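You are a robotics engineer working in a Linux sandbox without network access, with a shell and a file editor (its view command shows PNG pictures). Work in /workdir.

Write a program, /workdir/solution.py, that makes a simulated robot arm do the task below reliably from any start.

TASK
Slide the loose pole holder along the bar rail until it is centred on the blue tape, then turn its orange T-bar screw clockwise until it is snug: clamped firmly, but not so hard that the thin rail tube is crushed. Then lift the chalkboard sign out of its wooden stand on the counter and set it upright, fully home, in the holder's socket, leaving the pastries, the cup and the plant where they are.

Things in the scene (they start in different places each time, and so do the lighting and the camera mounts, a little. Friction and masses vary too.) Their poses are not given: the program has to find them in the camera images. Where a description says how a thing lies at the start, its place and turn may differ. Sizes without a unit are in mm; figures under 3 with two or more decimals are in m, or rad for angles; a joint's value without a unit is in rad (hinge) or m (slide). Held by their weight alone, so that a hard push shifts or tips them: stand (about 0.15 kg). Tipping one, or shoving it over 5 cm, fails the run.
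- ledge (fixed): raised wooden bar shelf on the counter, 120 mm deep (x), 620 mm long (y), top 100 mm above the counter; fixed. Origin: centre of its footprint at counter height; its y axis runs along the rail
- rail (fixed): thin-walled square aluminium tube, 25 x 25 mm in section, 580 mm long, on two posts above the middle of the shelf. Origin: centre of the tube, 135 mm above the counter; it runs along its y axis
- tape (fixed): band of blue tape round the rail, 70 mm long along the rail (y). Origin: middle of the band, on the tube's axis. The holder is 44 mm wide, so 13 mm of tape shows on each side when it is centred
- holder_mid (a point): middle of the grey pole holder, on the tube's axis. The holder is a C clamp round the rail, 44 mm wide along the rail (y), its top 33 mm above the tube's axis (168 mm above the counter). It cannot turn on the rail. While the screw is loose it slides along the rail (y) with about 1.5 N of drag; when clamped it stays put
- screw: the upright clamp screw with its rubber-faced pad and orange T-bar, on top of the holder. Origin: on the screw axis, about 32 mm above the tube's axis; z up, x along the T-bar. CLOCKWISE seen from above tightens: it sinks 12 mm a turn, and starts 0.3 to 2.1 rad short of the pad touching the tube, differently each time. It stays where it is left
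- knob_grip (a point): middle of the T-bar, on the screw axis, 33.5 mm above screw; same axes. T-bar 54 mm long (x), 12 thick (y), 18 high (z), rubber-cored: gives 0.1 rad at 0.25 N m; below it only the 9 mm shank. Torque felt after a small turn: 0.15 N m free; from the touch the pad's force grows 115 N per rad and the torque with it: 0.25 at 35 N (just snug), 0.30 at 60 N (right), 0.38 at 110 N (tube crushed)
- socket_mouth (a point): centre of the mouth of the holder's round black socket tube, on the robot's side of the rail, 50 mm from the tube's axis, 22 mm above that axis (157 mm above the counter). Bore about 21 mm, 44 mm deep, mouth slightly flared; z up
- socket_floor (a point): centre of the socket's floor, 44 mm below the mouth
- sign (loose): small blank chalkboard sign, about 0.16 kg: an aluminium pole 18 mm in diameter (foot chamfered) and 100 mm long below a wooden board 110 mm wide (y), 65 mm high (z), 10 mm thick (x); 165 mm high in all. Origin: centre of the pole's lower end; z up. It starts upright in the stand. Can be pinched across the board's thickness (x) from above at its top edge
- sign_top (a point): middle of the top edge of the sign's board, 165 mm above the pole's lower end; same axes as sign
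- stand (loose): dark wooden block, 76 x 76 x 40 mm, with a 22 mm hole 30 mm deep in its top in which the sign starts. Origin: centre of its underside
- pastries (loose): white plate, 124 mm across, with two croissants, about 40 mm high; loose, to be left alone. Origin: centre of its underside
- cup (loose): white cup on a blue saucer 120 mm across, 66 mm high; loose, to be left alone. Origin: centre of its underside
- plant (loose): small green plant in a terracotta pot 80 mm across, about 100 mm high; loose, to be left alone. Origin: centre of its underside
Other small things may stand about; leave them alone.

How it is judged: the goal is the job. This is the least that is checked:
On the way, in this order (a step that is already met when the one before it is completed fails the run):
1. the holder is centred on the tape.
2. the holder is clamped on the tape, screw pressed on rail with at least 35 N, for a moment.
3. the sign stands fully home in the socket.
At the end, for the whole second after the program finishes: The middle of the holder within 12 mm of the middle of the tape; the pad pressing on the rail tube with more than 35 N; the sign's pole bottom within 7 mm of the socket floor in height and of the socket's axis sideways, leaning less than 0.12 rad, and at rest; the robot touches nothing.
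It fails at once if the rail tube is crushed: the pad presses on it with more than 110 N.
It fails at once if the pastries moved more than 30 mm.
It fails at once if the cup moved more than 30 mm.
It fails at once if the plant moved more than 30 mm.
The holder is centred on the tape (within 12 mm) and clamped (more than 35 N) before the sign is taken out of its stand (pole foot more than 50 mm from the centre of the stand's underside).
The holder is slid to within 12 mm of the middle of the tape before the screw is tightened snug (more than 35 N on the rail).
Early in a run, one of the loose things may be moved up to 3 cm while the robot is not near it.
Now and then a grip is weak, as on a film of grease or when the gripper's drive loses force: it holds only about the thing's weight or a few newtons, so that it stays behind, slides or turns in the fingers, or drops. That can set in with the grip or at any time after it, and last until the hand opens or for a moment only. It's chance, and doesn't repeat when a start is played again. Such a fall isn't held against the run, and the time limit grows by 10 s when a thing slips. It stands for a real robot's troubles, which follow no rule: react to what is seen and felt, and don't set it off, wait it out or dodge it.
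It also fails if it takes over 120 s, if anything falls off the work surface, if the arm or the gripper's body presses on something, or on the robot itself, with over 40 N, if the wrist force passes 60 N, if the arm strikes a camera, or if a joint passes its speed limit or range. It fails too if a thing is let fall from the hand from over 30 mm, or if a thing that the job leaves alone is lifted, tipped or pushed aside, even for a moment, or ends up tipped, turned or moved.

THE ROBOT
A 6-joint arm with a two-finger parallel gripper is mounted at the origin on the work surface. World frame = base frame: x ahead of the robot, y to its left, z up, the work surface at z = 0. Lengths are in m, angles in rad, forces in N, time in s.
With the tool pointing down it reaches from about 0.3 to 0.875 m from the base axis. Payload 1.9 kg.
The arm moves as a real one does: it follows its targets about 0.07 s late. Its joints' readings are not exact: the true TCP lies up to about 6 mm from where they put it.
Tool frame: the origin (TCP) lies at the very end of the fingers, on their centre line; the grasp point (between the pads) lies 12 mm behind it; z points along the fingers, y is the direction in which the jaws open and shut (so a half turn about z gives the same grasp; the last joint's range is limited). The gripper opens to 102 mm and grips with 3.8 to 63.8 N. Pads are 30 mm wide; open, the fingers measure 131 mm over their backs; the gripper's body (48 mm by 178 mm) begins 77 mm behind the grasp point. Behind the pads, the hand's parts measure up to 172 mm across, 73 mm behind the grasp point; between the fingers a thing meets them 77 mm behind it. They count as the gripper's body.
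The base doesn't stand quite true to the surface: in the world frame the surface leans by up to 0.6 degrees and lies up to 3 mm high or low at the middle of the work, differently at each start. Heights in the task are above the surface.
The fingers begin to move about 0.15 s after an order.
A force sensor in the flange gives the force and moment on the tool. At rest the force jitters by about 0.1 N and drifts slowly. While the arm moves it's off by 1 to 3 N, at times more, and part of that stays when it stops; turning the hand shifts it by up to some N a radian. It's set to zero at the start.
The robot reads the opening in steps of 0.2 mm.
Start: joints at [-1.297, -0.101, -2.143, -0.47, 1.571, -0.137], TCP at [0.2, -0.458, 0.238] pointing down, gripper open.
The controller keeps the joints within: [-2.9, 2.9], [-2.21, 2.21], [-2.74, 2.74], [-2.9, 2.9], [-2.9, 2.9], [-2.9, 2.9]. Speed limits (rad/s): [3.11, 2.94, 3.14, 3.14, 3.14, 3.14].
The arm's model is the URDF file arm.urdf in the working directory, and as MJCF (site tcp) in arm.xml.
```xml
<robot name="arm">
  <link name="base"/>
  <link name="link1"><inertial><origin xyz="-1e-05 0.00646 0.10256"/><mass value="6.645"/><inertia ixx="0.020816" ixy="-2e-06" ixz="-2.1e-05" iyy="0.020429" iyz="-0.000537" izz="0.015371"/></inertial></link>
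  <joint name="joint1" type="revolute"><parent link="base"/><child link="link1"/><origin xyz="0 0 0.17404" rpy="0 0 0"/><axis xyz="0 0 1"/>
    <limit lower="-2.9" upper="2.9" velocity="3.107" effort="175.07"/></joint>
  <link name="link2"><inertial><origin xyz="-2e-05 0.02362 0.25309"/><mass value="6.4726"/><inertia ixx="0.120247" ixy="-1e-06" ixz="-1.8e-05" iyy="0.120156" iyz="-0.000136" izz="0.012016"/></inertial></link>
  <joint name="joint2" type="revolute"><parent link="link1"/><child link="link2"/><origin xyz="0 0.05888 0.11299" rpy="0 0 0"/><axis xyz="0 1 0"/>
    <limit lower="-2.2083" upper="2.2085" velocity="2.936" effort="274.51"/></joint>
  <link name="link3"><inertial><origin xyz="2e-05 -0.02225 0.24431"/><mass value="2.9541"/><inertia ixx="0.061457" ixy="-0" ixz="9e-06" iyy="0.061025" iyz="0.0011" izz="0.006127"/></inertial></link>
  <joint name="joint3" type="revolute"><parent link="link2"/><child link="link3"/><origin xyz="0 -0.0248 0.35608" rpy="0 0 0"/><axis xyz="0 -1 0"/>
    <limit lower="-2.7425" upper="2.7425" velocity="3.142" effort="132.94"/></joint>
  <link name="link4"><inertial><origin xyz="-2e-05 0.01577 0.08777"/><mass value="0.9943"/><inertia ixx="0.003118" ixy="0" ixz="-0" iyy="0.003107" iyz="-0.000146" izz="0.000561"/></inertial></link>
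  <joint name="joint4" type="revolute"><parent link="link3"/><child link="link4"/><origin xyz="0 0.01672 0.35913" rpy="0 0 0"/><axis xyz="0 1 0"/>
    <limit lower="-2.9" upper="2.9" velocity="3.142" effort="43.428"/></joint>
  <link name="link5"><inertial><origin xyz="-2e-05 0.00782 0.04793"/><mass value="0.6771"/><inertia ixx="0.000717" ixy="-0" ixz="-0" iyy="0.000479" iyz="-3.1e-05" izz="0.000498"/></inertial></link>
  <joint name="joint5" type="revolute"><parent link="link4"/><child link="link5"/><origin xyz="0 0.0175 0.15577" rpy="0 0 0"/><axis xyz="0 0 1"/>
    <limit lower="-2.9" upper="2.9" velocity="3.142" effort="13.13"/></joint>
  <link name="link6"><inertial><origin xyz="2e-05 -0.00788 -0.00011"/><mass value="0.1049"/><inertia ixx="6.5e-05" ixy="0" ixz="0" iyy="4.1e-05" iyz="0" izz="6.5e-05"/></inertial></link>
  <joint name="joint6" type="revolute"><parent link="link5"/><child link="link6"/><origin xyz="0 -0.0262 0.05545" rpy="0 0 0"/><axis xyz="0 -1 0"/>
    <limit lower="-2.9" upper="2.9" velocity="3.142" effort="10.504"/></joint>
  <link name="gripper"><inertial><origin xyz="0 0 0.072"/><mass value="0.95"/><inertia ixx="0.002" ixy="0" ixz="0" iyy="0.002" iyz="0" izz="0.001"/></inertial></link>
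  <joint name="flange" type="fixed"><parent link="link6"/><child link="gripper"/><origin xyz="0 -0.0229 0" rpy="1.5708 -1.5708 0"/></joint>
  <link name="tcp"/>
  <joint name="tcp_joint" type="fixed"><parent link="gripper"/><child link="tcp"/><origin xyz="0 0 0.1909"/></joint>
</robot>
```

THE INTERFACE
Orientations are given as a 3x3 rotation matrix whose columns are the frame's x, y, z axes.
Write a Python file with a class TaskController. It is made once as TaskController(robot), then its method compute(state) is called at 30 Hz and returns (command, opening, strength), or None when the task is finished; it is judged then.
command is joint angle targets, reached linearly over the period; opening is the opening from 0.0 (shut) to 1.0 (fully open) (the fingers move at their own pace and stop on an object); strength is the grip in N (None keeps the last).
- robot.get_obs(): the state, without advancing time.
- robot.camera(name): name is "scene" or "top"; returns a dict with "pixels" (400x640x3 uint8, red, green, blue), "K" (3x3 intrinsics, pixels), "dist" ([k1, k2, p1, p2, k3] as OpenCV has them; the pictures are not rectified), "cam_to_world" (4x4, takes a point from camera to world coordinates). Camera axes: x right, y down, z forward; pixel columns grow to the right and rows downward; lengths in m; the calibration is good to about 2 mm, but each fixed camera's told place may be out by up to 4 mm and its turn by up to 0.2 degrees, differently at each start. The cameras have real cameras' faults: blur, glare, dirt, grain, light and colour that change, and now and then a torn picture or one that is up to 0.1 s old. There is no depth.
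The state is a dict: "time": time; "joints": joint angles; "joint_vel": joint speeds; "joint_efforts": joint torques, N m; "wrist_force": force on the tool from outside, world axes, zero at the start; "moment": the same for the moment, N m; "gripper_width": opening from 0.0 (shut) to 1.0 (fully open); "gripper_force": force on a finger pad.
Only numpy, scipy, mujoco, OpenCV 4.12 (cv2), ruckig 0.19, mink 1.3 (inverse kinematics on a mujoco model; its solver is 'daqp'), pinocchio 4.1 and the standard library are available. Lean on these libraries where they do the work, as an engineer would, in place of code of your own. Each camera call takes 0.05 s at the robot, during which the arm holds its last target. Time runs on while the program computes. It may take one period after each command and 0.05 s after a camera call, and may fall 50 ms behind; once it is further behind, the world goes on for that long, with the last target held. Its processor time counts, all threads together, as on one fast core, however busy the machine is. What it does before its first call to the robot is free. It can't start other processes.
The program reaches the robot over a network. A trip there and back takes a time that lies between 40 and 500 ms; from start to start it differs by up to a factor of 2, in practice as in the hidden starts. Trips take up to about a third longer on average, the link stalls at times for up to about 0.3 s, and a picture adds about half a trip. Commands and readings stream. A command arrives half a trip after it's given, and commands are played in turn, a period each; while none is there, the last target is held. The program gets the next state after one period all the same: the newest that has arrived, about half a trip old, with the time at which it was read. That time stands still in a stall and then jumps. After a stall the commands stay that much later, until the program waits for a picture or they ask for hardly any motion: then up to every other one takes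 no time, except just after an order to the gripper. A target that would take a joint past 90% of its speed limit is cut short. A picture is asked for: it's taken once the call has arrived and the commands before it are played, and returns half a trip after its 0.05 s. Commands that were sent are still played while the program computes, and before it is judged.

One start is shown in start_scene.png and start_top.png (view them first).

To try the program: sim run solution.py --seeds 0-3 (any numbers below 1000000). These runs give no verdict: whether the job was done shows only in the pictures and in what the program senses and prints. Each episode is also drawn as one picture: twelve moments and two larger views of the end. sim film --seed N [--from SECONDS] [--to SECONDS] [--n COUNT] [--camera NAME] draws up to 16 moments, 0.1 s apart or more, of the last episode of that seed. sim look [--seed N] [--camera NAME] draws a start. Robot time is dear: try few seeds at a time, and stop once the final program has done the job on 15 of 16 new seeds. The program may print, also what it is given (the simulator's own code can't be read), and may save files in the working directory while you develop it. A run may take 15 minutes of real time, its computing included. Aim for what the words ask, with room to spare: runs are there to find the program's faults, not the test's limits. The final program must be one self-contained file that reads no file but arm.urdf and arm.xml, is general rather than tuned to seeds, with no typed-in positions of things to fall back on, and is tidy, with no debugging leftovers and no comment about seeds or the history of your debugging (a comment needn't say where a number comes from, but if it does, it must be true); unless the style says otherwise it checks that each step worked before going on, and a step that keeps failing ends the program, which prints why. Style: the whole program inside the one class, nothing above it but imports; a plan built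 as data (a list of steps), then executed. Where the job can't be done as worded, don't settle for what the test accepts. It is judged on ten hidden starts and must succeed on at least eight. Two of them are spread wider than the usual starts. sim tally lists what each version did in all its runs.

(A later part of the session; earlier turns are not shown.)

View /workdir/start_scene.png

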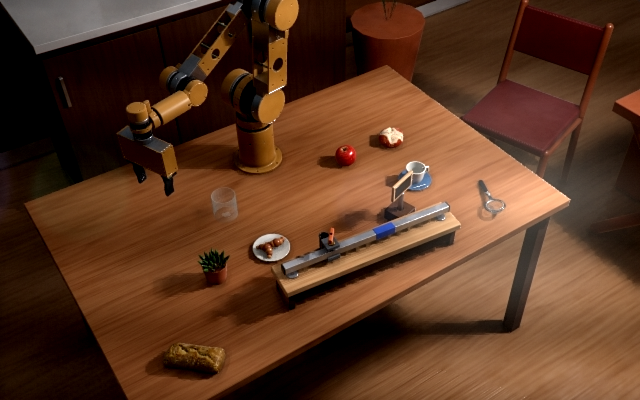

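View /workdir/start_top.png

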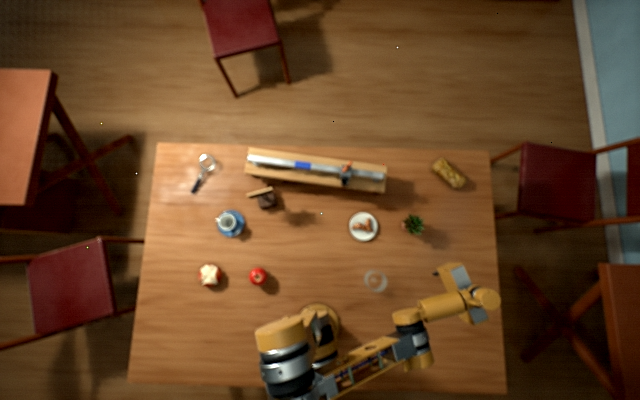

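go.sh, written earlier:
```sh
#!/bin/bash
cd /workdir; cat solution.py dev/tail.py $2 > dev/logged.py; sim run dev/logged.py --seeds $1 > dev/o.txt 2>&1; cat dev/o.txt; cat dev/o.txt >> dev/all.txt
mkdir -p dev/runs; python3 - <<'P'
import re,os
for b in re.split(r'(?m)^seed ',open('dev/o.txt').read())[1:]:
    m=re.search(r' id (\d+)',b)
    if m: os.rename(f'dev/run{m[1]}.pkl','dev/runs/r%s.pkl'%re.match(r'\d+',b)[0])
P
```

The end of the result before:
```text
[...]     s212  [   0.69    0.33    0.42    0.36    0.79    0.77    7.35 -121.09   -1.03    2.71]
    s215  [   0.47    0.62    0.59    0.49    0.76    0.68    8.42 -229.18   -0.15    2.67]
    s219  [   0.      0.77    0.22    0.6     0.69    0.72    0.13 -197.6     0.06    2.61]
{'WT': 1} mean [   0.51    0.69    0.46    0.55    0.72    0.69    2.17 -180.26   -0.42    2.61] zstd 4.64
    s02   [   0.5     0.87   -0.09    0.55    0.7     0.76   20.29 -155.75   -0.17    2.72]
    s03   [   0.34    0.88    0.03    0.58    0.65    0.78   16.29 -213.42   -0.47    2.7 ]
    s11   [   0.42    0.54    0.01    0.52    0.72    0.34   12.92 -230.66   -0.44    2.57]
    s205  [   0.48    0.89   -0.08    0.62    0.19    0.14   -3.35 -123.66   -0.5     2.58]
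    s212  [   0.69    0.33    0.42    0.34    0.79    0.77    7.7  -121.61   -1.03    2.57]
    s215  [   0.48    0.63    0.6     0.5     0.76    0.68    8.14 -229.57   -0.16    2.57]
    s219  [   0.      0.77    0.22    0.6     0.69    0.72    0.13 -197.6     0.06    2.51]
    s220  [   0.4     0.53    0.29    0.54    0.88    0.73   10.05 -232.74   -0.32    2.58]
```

```bash
cd /workdir && cat -n solution.py | sed -n 1,520p
```

```bash
cd /workdir && cat -n solution.py | sed -n 520,1100p
```

```bash
cd /workdir && cat dev/tail.py dev/go.sh dev/ev.py; sim tally; ls dev dev/runs
```

```text
     1	import collections
     2	
     3	import cv2
     4	import mink
     5	import mujoco
     6	import numpy as np
     7	import ruckig
     8	from scipy.spatial.transform import Rotation
     9	
    10	
    11	class TaskController:
    12	    """Clamps the pole holder on the tape and stands the sign in its socket.
    13	
    14	    Things are found by fitting simple solid models to both cameras' pictures. The cameras are too coarse for
    15	    the screw and the socket, so the rail and the holder are also felt with the fingers, and that in turn
    16	    calibrates the cameras. A pose of the hand is (x, y, z, yaw) with the fingers pointing down.
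    17	    """
    18	
    19	    Step = collections.namedtuple("Step", "name action tries resume")
    20	
    21	    class Failed(Exception):
    22	        """A step did not work. `resume` names the step to go on with, if it is not the usual one."""
    23	
    24	        def __init__(self, reason, resume=None):
    25	            super().__init__(reason)
    26	            self.resume = resume
    27	
    28	    PERIOD = 1 / 30
    29	    FULL_OPENING = 0.102
    30	    TRAVEL_Z = 0.32
    31	    HOP_Z = 0.24                    # for short moves along the rail
    32	    TIME_LIMIT = 120.0
    33	
    34	    RAIL_Z = 0.135
    35	    RAIL_WIDTH = 0.025
    36	    SOCKET_X = -0.05
    37	    MOUTH_Z = 0.157
    38	    SOCKET_DEPTH = 0.044
    39	    BAR_THICKNESS = 0.012
    40	    BOARD_Z = 0.1425            # the middle of the sign's board, in the stand
    41	    FOOT_TO_BOARD = 0.1325      # from the pole's lower end to the middle of the board
    42	    PAD_WIDTH = 0.03
    43	    SEARCH = ((0, 0), (0, 0), (0, 4), (0, -4), (4, 0), (-4, 0), (0, 8), (0, -8))    # mm across and along the rail
    44	    FLANGE_TO_PADS = 0.18
    45	
    46	    THREAD = 0.012 / (2 * np.pi)    # m per rad, and N m per N
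    47	    FREE_TORQUE = 0.15
    48	    TOUCH_TORQUE = 0.215
    49	    SNUG_TORQUE = 0.345
    50	    TORQUE_PER_TURN = 0.6           # N m per rad of the hand, once the pad touches
    51	    BAR_STIFFNESS = 2.4             # N m per rad
    52	    SCREW_DAMPING = 0.07            # N m per rad/s
    53	
    54	    CELL = 0.0035                   # of the maps in which things are searched for
    55	    FINE = 5                        # samples along a pixel's side when a model is drawn
    56	    BLUR = {"scene": 0.55, "top": 1.0}
    57	    CAMERA_ERROR = {"scene": 0.007, "top": 0.004}
    58	    ANGLE_STEPS = {"yaw": 0.015, "rail yaw": 0.006, "slope": 0.006, "bar": 0.07, "roll": 0.015, "pitch": 0.015, "stand yaw": 0.04}
    59	    SHADES = {"background": (1.0, 0.72, 0.45), "shelf": (1.1, 0.92, 0.6), "rail": (0.95, 0.9, 0.85),
    60	              "tape": (0.3, 0.45, 1.0), "holder": (0.55, 0.54, 0.52), "socket": (0.4, 0.33, 0.26),
    61	              "bore": (0.05, 0.05, 0.05), "nut": (0.85, 0.68, 0.4), "shank": (0.6, 0.45, 0.3),
    62	              "bar": (1.2, 0.68, 0.36), "stand": (0.5, 0.34, 0.27), "pole": (0.7, 0.5, 0.36),
    63	              "board": (1.2, 1.0, 0.75), "slate": (0.28, 0.22, 0.17), "hand": (1.0, 0.7, 0.2)}
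    64	    SIDE_LIGHT = 0.6                # on upright faces, against level ones
    65	    OPPONENT = np.array([[1, 1, 1], [1, 0, -1], [1, -2, 1]]) / np.sqrt([[3], [2], [6]])
    66	    COLOUR_PULL = (1.5, 8.0, 8.0)   # in pixels' worth, for brightness and the two hue axes
    67	    HOLDER_PARTS = ("holder", "socket", "bar")
    68	    SIGN_PARTS = ("stand", "pole", "board")
    69	
    70	    def __init__(self, robot):
    71	        cv2.setNumThreads(1)
    72	        self.robot = robot
    73	        model = mujoco.MjModel.from_xml_path("arm.xml")
    74	        self.kinematics = mink.Configuration(model)
    75	        self.tcp_task = mink.FrameTask("tcp", "site", position_cost=1.0, orientation_cost=1.0)
    76	        self.history = collections.deque(maxlen=90)
    77	        self.joints = self.pose = self.parking = None
    78	        self.opening, self.strength = self.FULL_OPENING, 10.0
    79	        self.unloaded = self.views = self.rail = self.left_at = self.sign = self.held = None
    80	        self.views_are_fresh = False
    81	        self.pad_touches = False
    82	        self.misses = 0
    83	        self.plan = self.make_plan()
    84	        self.program = self.execute()
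    85	
    86	    # ------------------------------------------------------------------ the plan
    87	
    88	    def make_plan(self):
    89	        """The steps in order. Each checks its own result; after a failure the plan resumes at `resume`."""
    90	        return [
    91	            self.Step("find the holder", self.find_holder, 4, "find the holder"),
    92	            self.Step("slide the holder", self.slide_holder, 3, "find the holder"),
    93	            self.Step("check the slide", self.check_slide, 4, "slide the holder"),
    94	            self.Step("feel the rail", self.feel_rail, 3, "feel the rail"),
    95	            self.Step("run the screw down", self.run_screw_down, 5, "run the screw down"),
    96	            self.Step("tighten the screw", self.tighten_screw, 5, "run the screw down"),
    97	            self.Step("check the clamp", self.check_clamp, 3, "check the clamp"),
    98	            self.Step("find the sign", self.find_sign, 4, "find the sign"),
    99	            self.Step("lift the sign", self.lift_sign, 4, "find the sign"),
   100	            self.Step("carry the sign", self.carry_sign, 4, "carry the sign"),
   101	            self.Step("seat the sign", self.seat_sign, len(self.SEARCH), "carry the sign"),
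   102	            self.Step("check the sign", self.check_sign, 3, "check the sign"),
   103	        ]
   104	
   105	    def execute(self):
   106	        names = [step.name for step in self.plan]
   107	        failures = collections.Counter()
   108	        index = 0
   109	        while index < len(self.plan):
   110	            step = self.plan[index]
   111	            try:
   112	                yield from step.action()
   113	                index += 1
   114	            except self.Failed as reason:
   115	                failures[step.name] += 1
   116	                if failures[step.name] >= step.tries:
   117	                    print(f"Stopped: could not {step.name}: {reason}")
   118	                    return
   119	                print(f"Could not {step.name}: {reason}; trying again")
   120	                index = names.index(reason.resume or step.resume)
   121	        print("Done: the holder is clamped on the tape and the sign stands in its socket")
   122	
   123	    def compute(self, state):
   124	        if self.joints is None:
   125	            self.joints = np.array(state["joints"])
   126	            self.pose = self.forward(self.joints)
   127	            self.parking = np.r_[self.pose[:2], self.TRAVEL_Z, self.pose[3]]
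   128	        if not self.history or state["time"] > self.history[-1]["time"]:
   129	            self.history.append({"time": state["time"], "pose": self.forward(state["joints"]),
   130	                                 "rates": np.array(state["joint_vel"]),
   131	                                 "wrench": np.r_[state["wrist_force"], state["moment"]],
   132	                                 "width": state["gripper_width"] * self.FULL_OPENING, "grip": state["gripper_force"]})
   133	        try:
   134	            next(self.program)
   135	        except StopIteration:
   136	            return None
   137	        return self.joints, self.opening / self.FULL_OPENING, self.strength
   138	
   139	    def require(self, condition, reason, resume=None):
   140	        if not condition:
   141	            raise self.Failed(reason, resume)
   142	
   143	    # ------------------------------------------------------------------ the steps
   144	
   145	    def find_holder(self):
   146	        views = yield from self.look()
   147	        self.rail = self.see_rail(views)
   148	
   149	    def slide_holder(self):
   150	        """Pinches the holder's body lightly, which centres it between the fingers, and takes it to the tape."""
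   151	        yaw = self.rail["rail yaw"]
   152	        yield from self.reach(self.on_rail(0, self.rail["holder"], 0.024, yaw), self.FULL_OPENING)
   153	        width, _ = yield from self.pinch(5.0)
   154	        if width < 0.04:
   155	            yield from self.release(0.08)
   156	            yield from self.move(self.pose - [0, 0, 0.007, 0], 0.03)
   157	            width, _ = yield from self.pinch(5.0)
   158	        self.require(0.04 < width < 0.06, f"the fingers closed to {width * 1000:.0f} mm on the 44 mm holder")
   159	        yield from self.move(self.on_rail(0, 0, self.pose[2] - self.RAIL_Z, yaw), 0.12)
   160	        yield from self.settle()
   161	        self.left_at = self.sensed("pose") if abs(self.sensed("width") - width) < 0.002 else None
   162	        yield from self.release(0.08)
   163	
   164	    def check_slide(self):
   165	        """Sees how far the holder is from the tape's middle, and how far the cameras are out along the rail."""
   166	        self.rail = self.see_holder((yield from self.look()))
   167	        self.require(self.left_at is not None, "the holder slipped in the fingers")
   168	        error = self.in_rail(self.left_at)[1] - self.rail["holder"]
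   169	        self.require(abs(error) < 0.02, "the holder is not where the hand left it")
   170	        self.correct_cameras(0, error)
   171	        self.require(abs(self.rail["holder"]) < 0.012, f"it is {self.rail['holder'] * 1000:.0f} mm off the tape's middle")
   172	
   173	    def feel_rail(self):
   174	        """Closes the fingers lightly across the rail. They stop when the first one touches, so the opening and
   175	        the direction of the push tell where the rail's axis is."""
   176	        beside = self.rail["holder"] + 0.07 * self.rail["free side"]
   177	        yield from self.reach(self.on_rail(0, beside, -0.004, self.rail["rail yaw"] + np.pi / 2), 0.064)
   178	        width, wrench = yield from self.pinch(4.0)
   179	        push = self.side_force(wrench) @ self.turn(self.rail["rail yaw"])[:, 0]
   180	        across = self.in_rail(self.sensed("pose"))[0] + np.sign(push) * (width - self.RAIL_WIDTH) / 2
   181	        yield from self.release(0.064)
   182	        self.require(0.023 < width < 0.06, f"the fingers closed to {width * 1000:.0f} mm on the 25 mm rail")
   183	        self.require(width < 0.027 or abs(push) > 3, "the fingers stopped short of the rail")
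   184	        self.correct_cameras(across, 0)
   185	
   186	    def run_screw_down(self):
   187	        """Takes the holder the last millimetres to the tape's middle, and turns until the pad is felt to touch."""
   188	        yield from self.grip_bar()
   189	        if not self.pad_touches:
   190	            along = self.turn(self.rail["rail yaw"])[:, 1]
   191	            yield from self.move(self.pose - np.r_[along * self.in_rail(self.pose)[1], 0], 0.02)
   192	            yield from self.settle()
   193	        yield from self.with_bar(self.turn_to_touch())
   194	
   195	    def tighten_screw(self):
   196	        """Turning the hand shifts the torque sensor's zero, so the last part of the turn has a grip of its own."""
   197	        yield from self.grip_bar()
   198	        yield from self.with_bar(self.turn_snug())
   199	
   200	    def check_clamp(self):
   201	        """Sees that the holder stayed on the tape. Its place is known by touch, which calibrates the cameras."""
   202	        felt = self.rail["holder"]
   203	        seen = self.see_holder((yield from self.look()))
   204	        self.require(abs(seen["holder"]) < 0.01, f"the holder is {seen['holder'] * 1000:.0f} mm off the tape's middle")
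   205	        self.rail = seen
   206	        self.correct_cameras(0, felt - seen["holder"])
   207	        self.views_are_fresh = True
   208	
   209	    def find_sign(self):
   210	        if not self.views_are_fresh:
   211	            yield from self.look()
   212	        self.views_are_fresh = False
   213	        self.require(not (self.held and self.is_seated(self.views)), "it fell into the socket", "check the sign")
   214	        self.sign = self.see_sign(self.views)
   215	
   216	    def lift_sign(self):
   217	        middle, R = self.sign_pose(self.sign)
   218	        self.held = {"slide": 0.0, "rise": 0.006, "roll": 0.0}
   219	        yield from self.reach(np.r_[middle - self.held["rise"] * R[:, 2], self.sign["yaw"] + np.pi / 2], 0.05)
   220	        width, _ = yield from self.pinch(14.0, speed=0.06)
   221	        self.require(0.008 < width < 0.013, f"the fingers closed to {width * 1000:.0f} mm on the 10 mm board")
   222	        self.require(self.sensed("grip") > 0.7 * self.strength, "the grip is weak")
   223	        yield from self.move(self.pose + [0, 0, 0.035, 0], 0.08)
   224	        yield from self.move(np.r_[self.pose[:2], self.TRAVEL_Z, self.pose[3]], 0.25)
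   225	
   226	    def carry_sign(self):
   227	        """Takes the sign above the socket, facing the scene camera, and sees how it hangs in the fingers."""
   228	        mouth = self.socket_mouth()
   229	        toward = self.views[0]["eye"] - mouth
   230	        yaw = self.wrist_yaw(mouth, np.arctan2(toward[1], toward[0]) + np.pi / 2)
   231	        yield from self.move(np.r_[self.pose[:2], self.TRAVEL_Z + 0.01, self.pose[3]], 0.25)
   232	        yield from self.move(np.r_[mouth[:2], self.pose[2], yaw], 0.35)
   233	        yield from self.settle()
   234	        self.require(self.sensed("width") > 0.008, "it slipped out of the fingers", "find the sign")
   235	        self.held = self.see_held()
   236	
   237	    def seat_sign(self):
   238	        """Lowers the pole into the socket until the floor is felt. The light grip lets the mouth guide it."""
   239	        offset = self.turn(self.rail["rail yaw"]) @ np.r_[self.SEARCH[self.misses], 0] / 1000
   240	        yaw = self.wrist_yaw(self.pose, self.rail["rail yaw"] + np.pi / 2)
   241	        middle, R = self.sign_pose(self.held_pose(self.held, np.r_[0, 0, 0, yaw]))
   242	        entry = np.r_[self.socket_mouth() + offset - (middle - self.FOOT_TO_BOARD * R[:, 2]), yaw]
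   243	        yield from self.move(entry + [0, 0, 0.01, 0], 0.2)
   244	        yield from self.settle()
   245	        free = self.sensed("wrench")[2]
   246	        while self.sensed("wrench", 2)[2] - free < 6 and self.sensed("pose", 1)[2] > entry[2] - self.SOCKET_DEPTH - 0.008:
   247	            lead = self.sensed("pose", 1)[2] - self.pose[2]
   248	            self.aim(self.pose - [0, 0, np.clip((0.009 - lead) / 0.1, 0, 0.018) * self.PERIOD, 0])
   249	            yield
   250	        touch = self.sensed("pose", 2)[2]
   251	        yield from self.move(np.r_[self.pose[:2], touch, yaw], 0.05)
   252	        depth = entry[2] - touch
   253	        self.require(self.sensed("width") > 0.008, "it slipped out of the fingers", "find the sign")
   254	        if depth < self.SOCKET_DEPTH - 0.012:
< truncated lines 255-264 >
... self.look())), "it is not seen upright and fully home in the socket")
   265	
   266	    # ------------------------------------------------------------------ the screw
   267	
   268	    def grip_bar(self):
   269	        """Lines the fingers up with the T-bar by a touch too light to turn it, then grips it."""
   270	        place = self.on_rail(0, self.rail["holder"], 0.052 - self.rail["sunk"], self.rail["rail yaw"] + self.rail["bar"])
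   271	        wrist = np.clip(self.joints[5], -1.2, 0.7) if self.pad_touches else -1.2
   272	        yield from self.reach(place, 0.04, wrist)
   273	        for _ in range(4):
   274	            width, wrench = yield from self.pinch(4.0)
   275	            self.require(width > 0.009, "there is nothing between the fingers")
   276	            gap = width - self.BAR_THICKNESS
   277	            if gap < 0.0012:
   278	                break
   279	            jaws = self.turn(self.pose[3])[:, 1]
   280	            one_sided = np.clip(self.side_force(wrench) @ jaws / (2 * self.strength), -1, 1)
   281	            twist = np.sign(wrench[5]) * (1 - abs(one_sided)) * min(gap / self.PAD_WIDTH + 0.04, 0.6)
   282	            yield from self.release(width + 0.02)
   283	            yield from self.move(self.pose + np.r_[jaws * one_sided * gap / 2, twist])
   284	            self.rail["bar"] = self.pose[3] - self.rail["rail yaw"]
   285	        self.require(gap < 0.0012, "the fingers do not lie flat on the T-bar")
   286	        self.strength = 30.0
   287	        yield from self.wait_until(lambda: self.sensed("grip", 2) > 0.7 * self.strength)
   288	        self.require(self.sensed("grip", 2) > 0.7 * self.strength, "the grip is weak")
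   289	
   290	    def with_bar(self, turning):
   291	        """Does some turning. However that ends, it unwinds the T-bar's core, notes where the screw is and lets go."""
   292	        failure = None
   293	        try:
   294	            yield from turning
   295	        except self.Failed as reason:
   296	            failure = reason
   297	        yield from self.settle()
   298	        pose, gap = self.sensed("pose"), self.sensed("width") - self.BAR_THICKNESS
   299	        lag = max(self.torque(), 0) / self.BAR_STIFFNESS + max(gap, 0) / self.PAD_WIDTH
   300	        self.rail["holder"] = self.in_rail(pose)[1]
   301	        self.rail["bar"] = pose[3] + lag - self.rail["rail yaw"]
   302	        self.rail["sunk"] -= lag * self.THREAD
   303	        yield from self.move(np.r_[self.pose[:3], pose[3] + lag])
   304	        yield from self.release(0.04)
   305	        if failure:
   306	            raise failure
   307	
   308	    def torque(self, count=4):
   309	        """The torque that the screw takes: less its damping, and with what a push along its axis adds."""
   310	        wrench = self.sensed("wrench", count) - self.unloaded
   311	        return wrench[5] + self.THREAD * wrench[2] - self.SCREW_DAMPING * self.sensed("rates", count)[5]
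   312	
   313	    def wind_up(self):
   314	        """Takes up the give of the T-bar's core, by too little to pass the snug torque. Returns the torque."""
   315	        torque = yield from self.turn_by((self.SNUG_TORQUE - 0.015 - self.torque()) / self.BAR_STIFFNESS)
   316	        self.pad_touches = torque > self.TOUCH_TORQUE - 0.02
   317	        return torque
   318	
   319	    def turn_to_touch(self):
   320	        """Turns until the torque rises above that of the free screw. The readings come late, so the hand is
   321	        never sent further past the last reading than the torque there leaves room for."""
   322	        start, rate, trace = self.pose[3], 0.0, []
   323	        yield from self.wind_up()
   324	        while not self.pad_touches:
   325	            self.check_bar()
   326	            reached = self.sensed("pose")[3]
   327	            turned = start - reached
   328	            trace.append((turned, self.torque()))
   329	            free = [torque for angle, torque in trace if 0.2 < turned - angle < 0.6]
   330	            drift = np.clip(np.median(free) - self.FREE_TORQUE, -0.09 * turned, 0.09 * turned) if free else 0.0
   331	            torque = max(self.torque() - drift, self.FREE_TORQUE)
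   332	            self.pad_touches = torque > self.TOUCH_TORQUE
   333	            room = 0.65 * (self.SNUG_TORQUE - torque) / self.TORQUE_PER_TURN - (reached - self.pose[3])
   334	            rate = np.clip(room / 0.1, 0, min(0.5, rate + 0.1))
   335	            yield from self.turn_screw(rate * self.PERIOD)
   336	
   337	    def turn_snug(self):
   338	        """Turns to the snug torque in small steps, reading the torque at rest."""
   339	        torque = yield from self.wind_up()
   340	        self.require(self.pad_touches, "the pad does not touch the rail yet")
   341	        for _ in range(5):
   342	            if torque < self.SNUG_TORQUE - 0.012:
   343	                torque = yield from self.turn_by(min((self.SNUG_TORQUE - torque) / self.TORQUE_PER_TURN, 0.1))
   344	        self.require(torque >= self.SNUG_TORQUE - 0.012, "the torque does not rise")
   345	
   346	    def turn_by(self, angle):
   347	        """A small turn. Returns the torque at rest after it."""
   348	        for _ in range(10):
   349	            yield from self.turn_screw(angle / 10)
   350	        yield from self.settle(8)
   351	        self.check_bar()
   352	        return self.torque(8)
   353	
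   354	    def check_bar(self):
   355	        self.require(self.sensed("width", 1) < self.BAR_THICKNESS + 0.0012, "the T-bar turned in the fingers")
   356	        self.require(np.linalg.norm((self.sensed("wrench") - self.unloaded)[:3]) < 35, "the screw pushes the hand aside")
   357	        self.require(self.rail["sunk"] < 3.6 * self.THREAD, "the screw turns without getting tight")
   358	
   359	    def turn_screw(self, angle):
   360	        """One period of turning: follows the thread down and gives way to loads on the hand."""
   361	        self.require(self.joints[5] + angle < 2.85, "the wrist is at the end of its range")
   362	        wrench = self.sensed("wrench") - self.unloaded
   363	        load = np.r_[self.side_force(wrench)[:2], wrench[2]]
   364	        give = 3e-5 * self.PERIOD * (load - np.clip(load, -2.5, 2.5))
   365	        self.rail["sunk"] += angle * self.THREAD
   366	        self.aim(self.pose + np.r_[give, 0] - [0, 0, angle * self.THREAD, angle])
   367	        yield
   368	
   369	    # ------------------------------------------------------------------ frames
   370	
   371	    @staticmethod
   372	    def turn(yaw):
   373	        c, s = np.cos(yaw), np.sin(yaw)
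   374	        return np.array([[c, -s, 0], [s, c, 0], [0, 0, 1]])
   375	
   376	    def rail_frame(self, rail):
   377	        """The middle of the tape, and axes across the rail (away from the robot), along it and up."""
   378	        return np.array([rail["x"], rail["y"], self.RAIL_Z]), self.turn(rail["rail yaw"])
   379	
   380	    def on_rail(self, across, along, up, yaw):
   381	        origin, R = self.rail_frame(self.rail)
   382	        return np.r_[origin + R @ [across, along, up], yaw]
   383	
   384	    def socket_mouth(self):
   385	        return self.on_rail(self.SOCKET_X, self.rail["holder"], self.MOUTH_Z - self.RAIL_Z, 0)[:3]
   386	
   387	    def in_rail(self, pose):
   388	        origin, R = self.rail_frame(self.rail)
   389	        return (pose[:3] - origin) @ R
   390	
   391	    @staticmethod
   392	    def shift(p, view):
   393	        """Where this camera sees things, less where they are."""
   394	        return np.array([p["dx " + view["name"]], p["dy " + view["name"]], 0.0])
   395	
   396	    def shifts(self):
   397	        return {key: value for key, value in self.rail.items() if key[:3] in ("dx ", "dy ")}
   398	
   399	    def correct_cameras(self, across, along):
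   400	        """Moves the rail to where it was felt, and books the difference as the cameras' error."""
   401	        for axis, error in zip("xy", self.turn(self.rail["rail yaw"]) @ [across, along, 0]):
   402	            self.rail[axis] += error
   403	            for name in self.BLUR:
   404	                self.rail[f"d{axis} {name}"] -= error
   405	
   406	    def sign_pose(self, p):
   407	        """The middle of the sign's board, and the sign's axes."""
   408	        R = self.turn(p["yaw"]) @ Rotation.from_rotvec([p["roll"], p["pitch"], 0]).as_matrix()
   409	        return np.array([p["x"], p["y"], p["z"]]), R
   410	
   411	    def held_pose(self, held, hand):
   412	        """The sign's parameters from those of its place between the fingers."""
   413	        p = {**self.shifts(), "x": 0, "y": 0, "z": 0, "yaw": hand[3] - np.pi / 2, "roll": held["roll"], "pitch": 0}
   414	        middle = hand[:3] + self.sign_pose(p)[1] @ [0, held["slide"], held["rise"]]
   415	        return {**p, **dict(zip("xyz", middle))}
   416	
   417	    # ------------------------------------------------------------------ the arm and the hand
   418	
   419	    def forward(self, joints):
   420	        self.kinematics.update(np.array(joints))
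   421	        position = self.kinematics.get_transform_frame_to_world("tcp", "site").translation()
   422	        return np.r_[position, joints[0] - joints[5]]
   423	
   424	    def aim(self, pose):
   425	        """Sets the joint targets for a pose close to the last one."""
   426	        rotation = mink.SO3.from_matrix(self.turn(pose[3]) @ np.diag([1.0, -1.0, -1.0]))
   427	        self.tcp_task.set_target(mink.SE3.from_rotation_and_translation(rotation, pose[:3]))
   428	        self.kinematics.update(self.joints)
   429	        for _ in range(2):
   430	            self.kinematics.integrate_inplace(mink.solve_ik(self.kinematics, [self.tcp_task], 1.0, "daqp", 1e-8), 1.0)
   431	        self.joints, self.pose = self.kinematics.q.copy(), np.array(pose)
   432	
   433	    def wrist_yaw(self, place, yaw, wrist=None):
   434	        """Of the yaws that give the same grasp, the nearest one, or the one that puts the last joint nearest `wrist`."""
   435	        base = self.joints[0] + np.arctan2(place[1], place[0]) - np.arctan2(self.pose[1], self.pose[0])
   436	        wanted = base - (np.clip(base - self.pose[3], -1.1, 1.1) if wrist is None else wrist)
   437	        return yaw + np.pi * np.round((wanted - yaw) / np.pi)
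   438	
   439	    def sensed(self, key, count=4):
   440	        return np.mean([reading[key] for reading in list(self.history)[-count:]], axis=0)
   441	
   442	    def side_force(self, wrench):
   443	        """The level force on the pads, from the moment at the flange, which is the steadier reading."""
   444	        return np.array([-wrench[4], wrench[3], 0.0]) / self.FLANGE_TO_PADS
   445	
   446	    def follow(self, start, goal, speed, to_pose=np.array):
   447	        """Goes from `start` to `goal` along a straight line in three lengths and an angle, period by period."""
   448	        request = ruckig.InputParameter(4)
   449	        request.current_position, request.target_position = list(start), list(goal)
   450	        request.max_velocity = [speed] * 3 + [2.0]
   451	        request.max_acceleration = [min(1.5, 5 * speed)] * 3 + [6.0]
   452	        request.max_jerk = [10.0] * 3 + [40.0]
   453	        request.synchronization = ruckig.Synchronization.Phase
   454	        path = ruckig.Trajectory(4)
   455	        ruckig.Ruckig(4).calculate(request, path)
   456	        for time in np.arange(0, path.duration, self.PERIOD) + self.PERIOD:
   457	            self.aim(to_pose(path.at_time(min(time, path.duration))[0]))
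   458	            yield
   459	
   460	    def guarded(self, motion):
   461	        """Does a motion, but backs off upward and fails if the hand meets something."""
   462	        limit = 28 + np.linalg.norm(self.sensed("wrench")[:3])
   463	        for _ in motion:
   464	            yield
   465	            if np.linalg.norm(self.sensed("wrench", 2)[:3]) > limit:
   466	                yield from self.follow(self.pose, self.sensed("pose", 1) + [0, 0, 0.02, 0], 0.3)
   467	                raise self.Failed("the hand ran into something")
   468	
   469	    def move(self, goal, speed=0.3):
   470	        yield from self.guarded(self.follow(self.pose, goal, speed))
   471	
   472	    def swing(self, goal):
   473	        """A long move, in an arc round the base."""
   474	        def polar(pose):
   475	            bearing = np.arctan2(pose[1], pose[0])
   476	            return [np.hypot(pose[0], pose[1]), 0.5 * bearing, pose[2], pose[3] - bearing]
   477	
   478	        def to_pose(point):
   479	            radius, bearing = point[0], point[1] / 0.5
   480	            return np.array([radius * np.cos(bearing), radius * np.sin(bearing), point[2], point[3] + bearing])
   481	
   482	        yield from self.guarded(self.follow(polar(self.pose), polar(goal), 0.55, to_pose))
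   483	
   484	    def wait_until(self, condition, seconds=2.0):
   485	        for _ in range(int(seconds / self.PERIOD)):
   486	            yield
   487	            if condition():
   488	                return
   489	
   490	    def settle(self, count=3):
   491	        """Waits until `count` new readings in a row show the arm at rest at its target."""
   492	        since = self.history[-1]["time"]
   493	        yield from self.wait_until(lambda: all(
   494	            reading["time"] > since and np.all(np.abs(reading["pose"] - self.pose) < [0.003, 0.003, 0.003, 0.008])
   495	            and np.abs(reading["rates"]).max() < 0.02 for reading in list(self.history)[-count:]))
   496	
   497	    def rise(self, height):
   498	        """Lets go and takes the hand straight up."""
   499	        if self.opening == 0:
   500	            yield from self.release(self.sensed("width") + 0.03)
   501	        yield from self.move(np.r_[self.pose[:2], max(self.pose[2], height), self.pose[3]], 0.4)
   502	
   503	    def reach(self, goal, opening, wrist=None):
   504	        """Brings the open hand to a pose from above."""
   505	        goal = np.r_[goal[:3], self.wrist_yaw(goal, goal[3], wrist)]
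   506	        if np.any(np.abs(goal - self.pose) > [0.01, 0.01, 0.01, 0.4]):
   507	            height = self.HOP_Z if np.linalg.norm(goal[:2] - self.pose[:2]) < 0.1 else self.TRAVEL_Z
   508	            yield from self.rise(height)
   509	            self.opening = opening
   510	            yield from self.swing(np.r_[goal[:2], height, goal[3]])
   511	        elif self.opening == 0:
   512	            yield from self.release(opening)
   513	        yield from self.move(goal, 0.2)
   514	
   515	    def pinch(self, strength, speed=0.12):
   516	        """Closes the fingers from rest. Returns their opening, and the wrench that the touch added."""
   517	        yield from self.settle(6)
   518	        self.strength, self.unloaded = strength, self.sensed("wrench", 6)
   519	        before = self.sensed("width", 1)
   520	        for _ in range(90):
```

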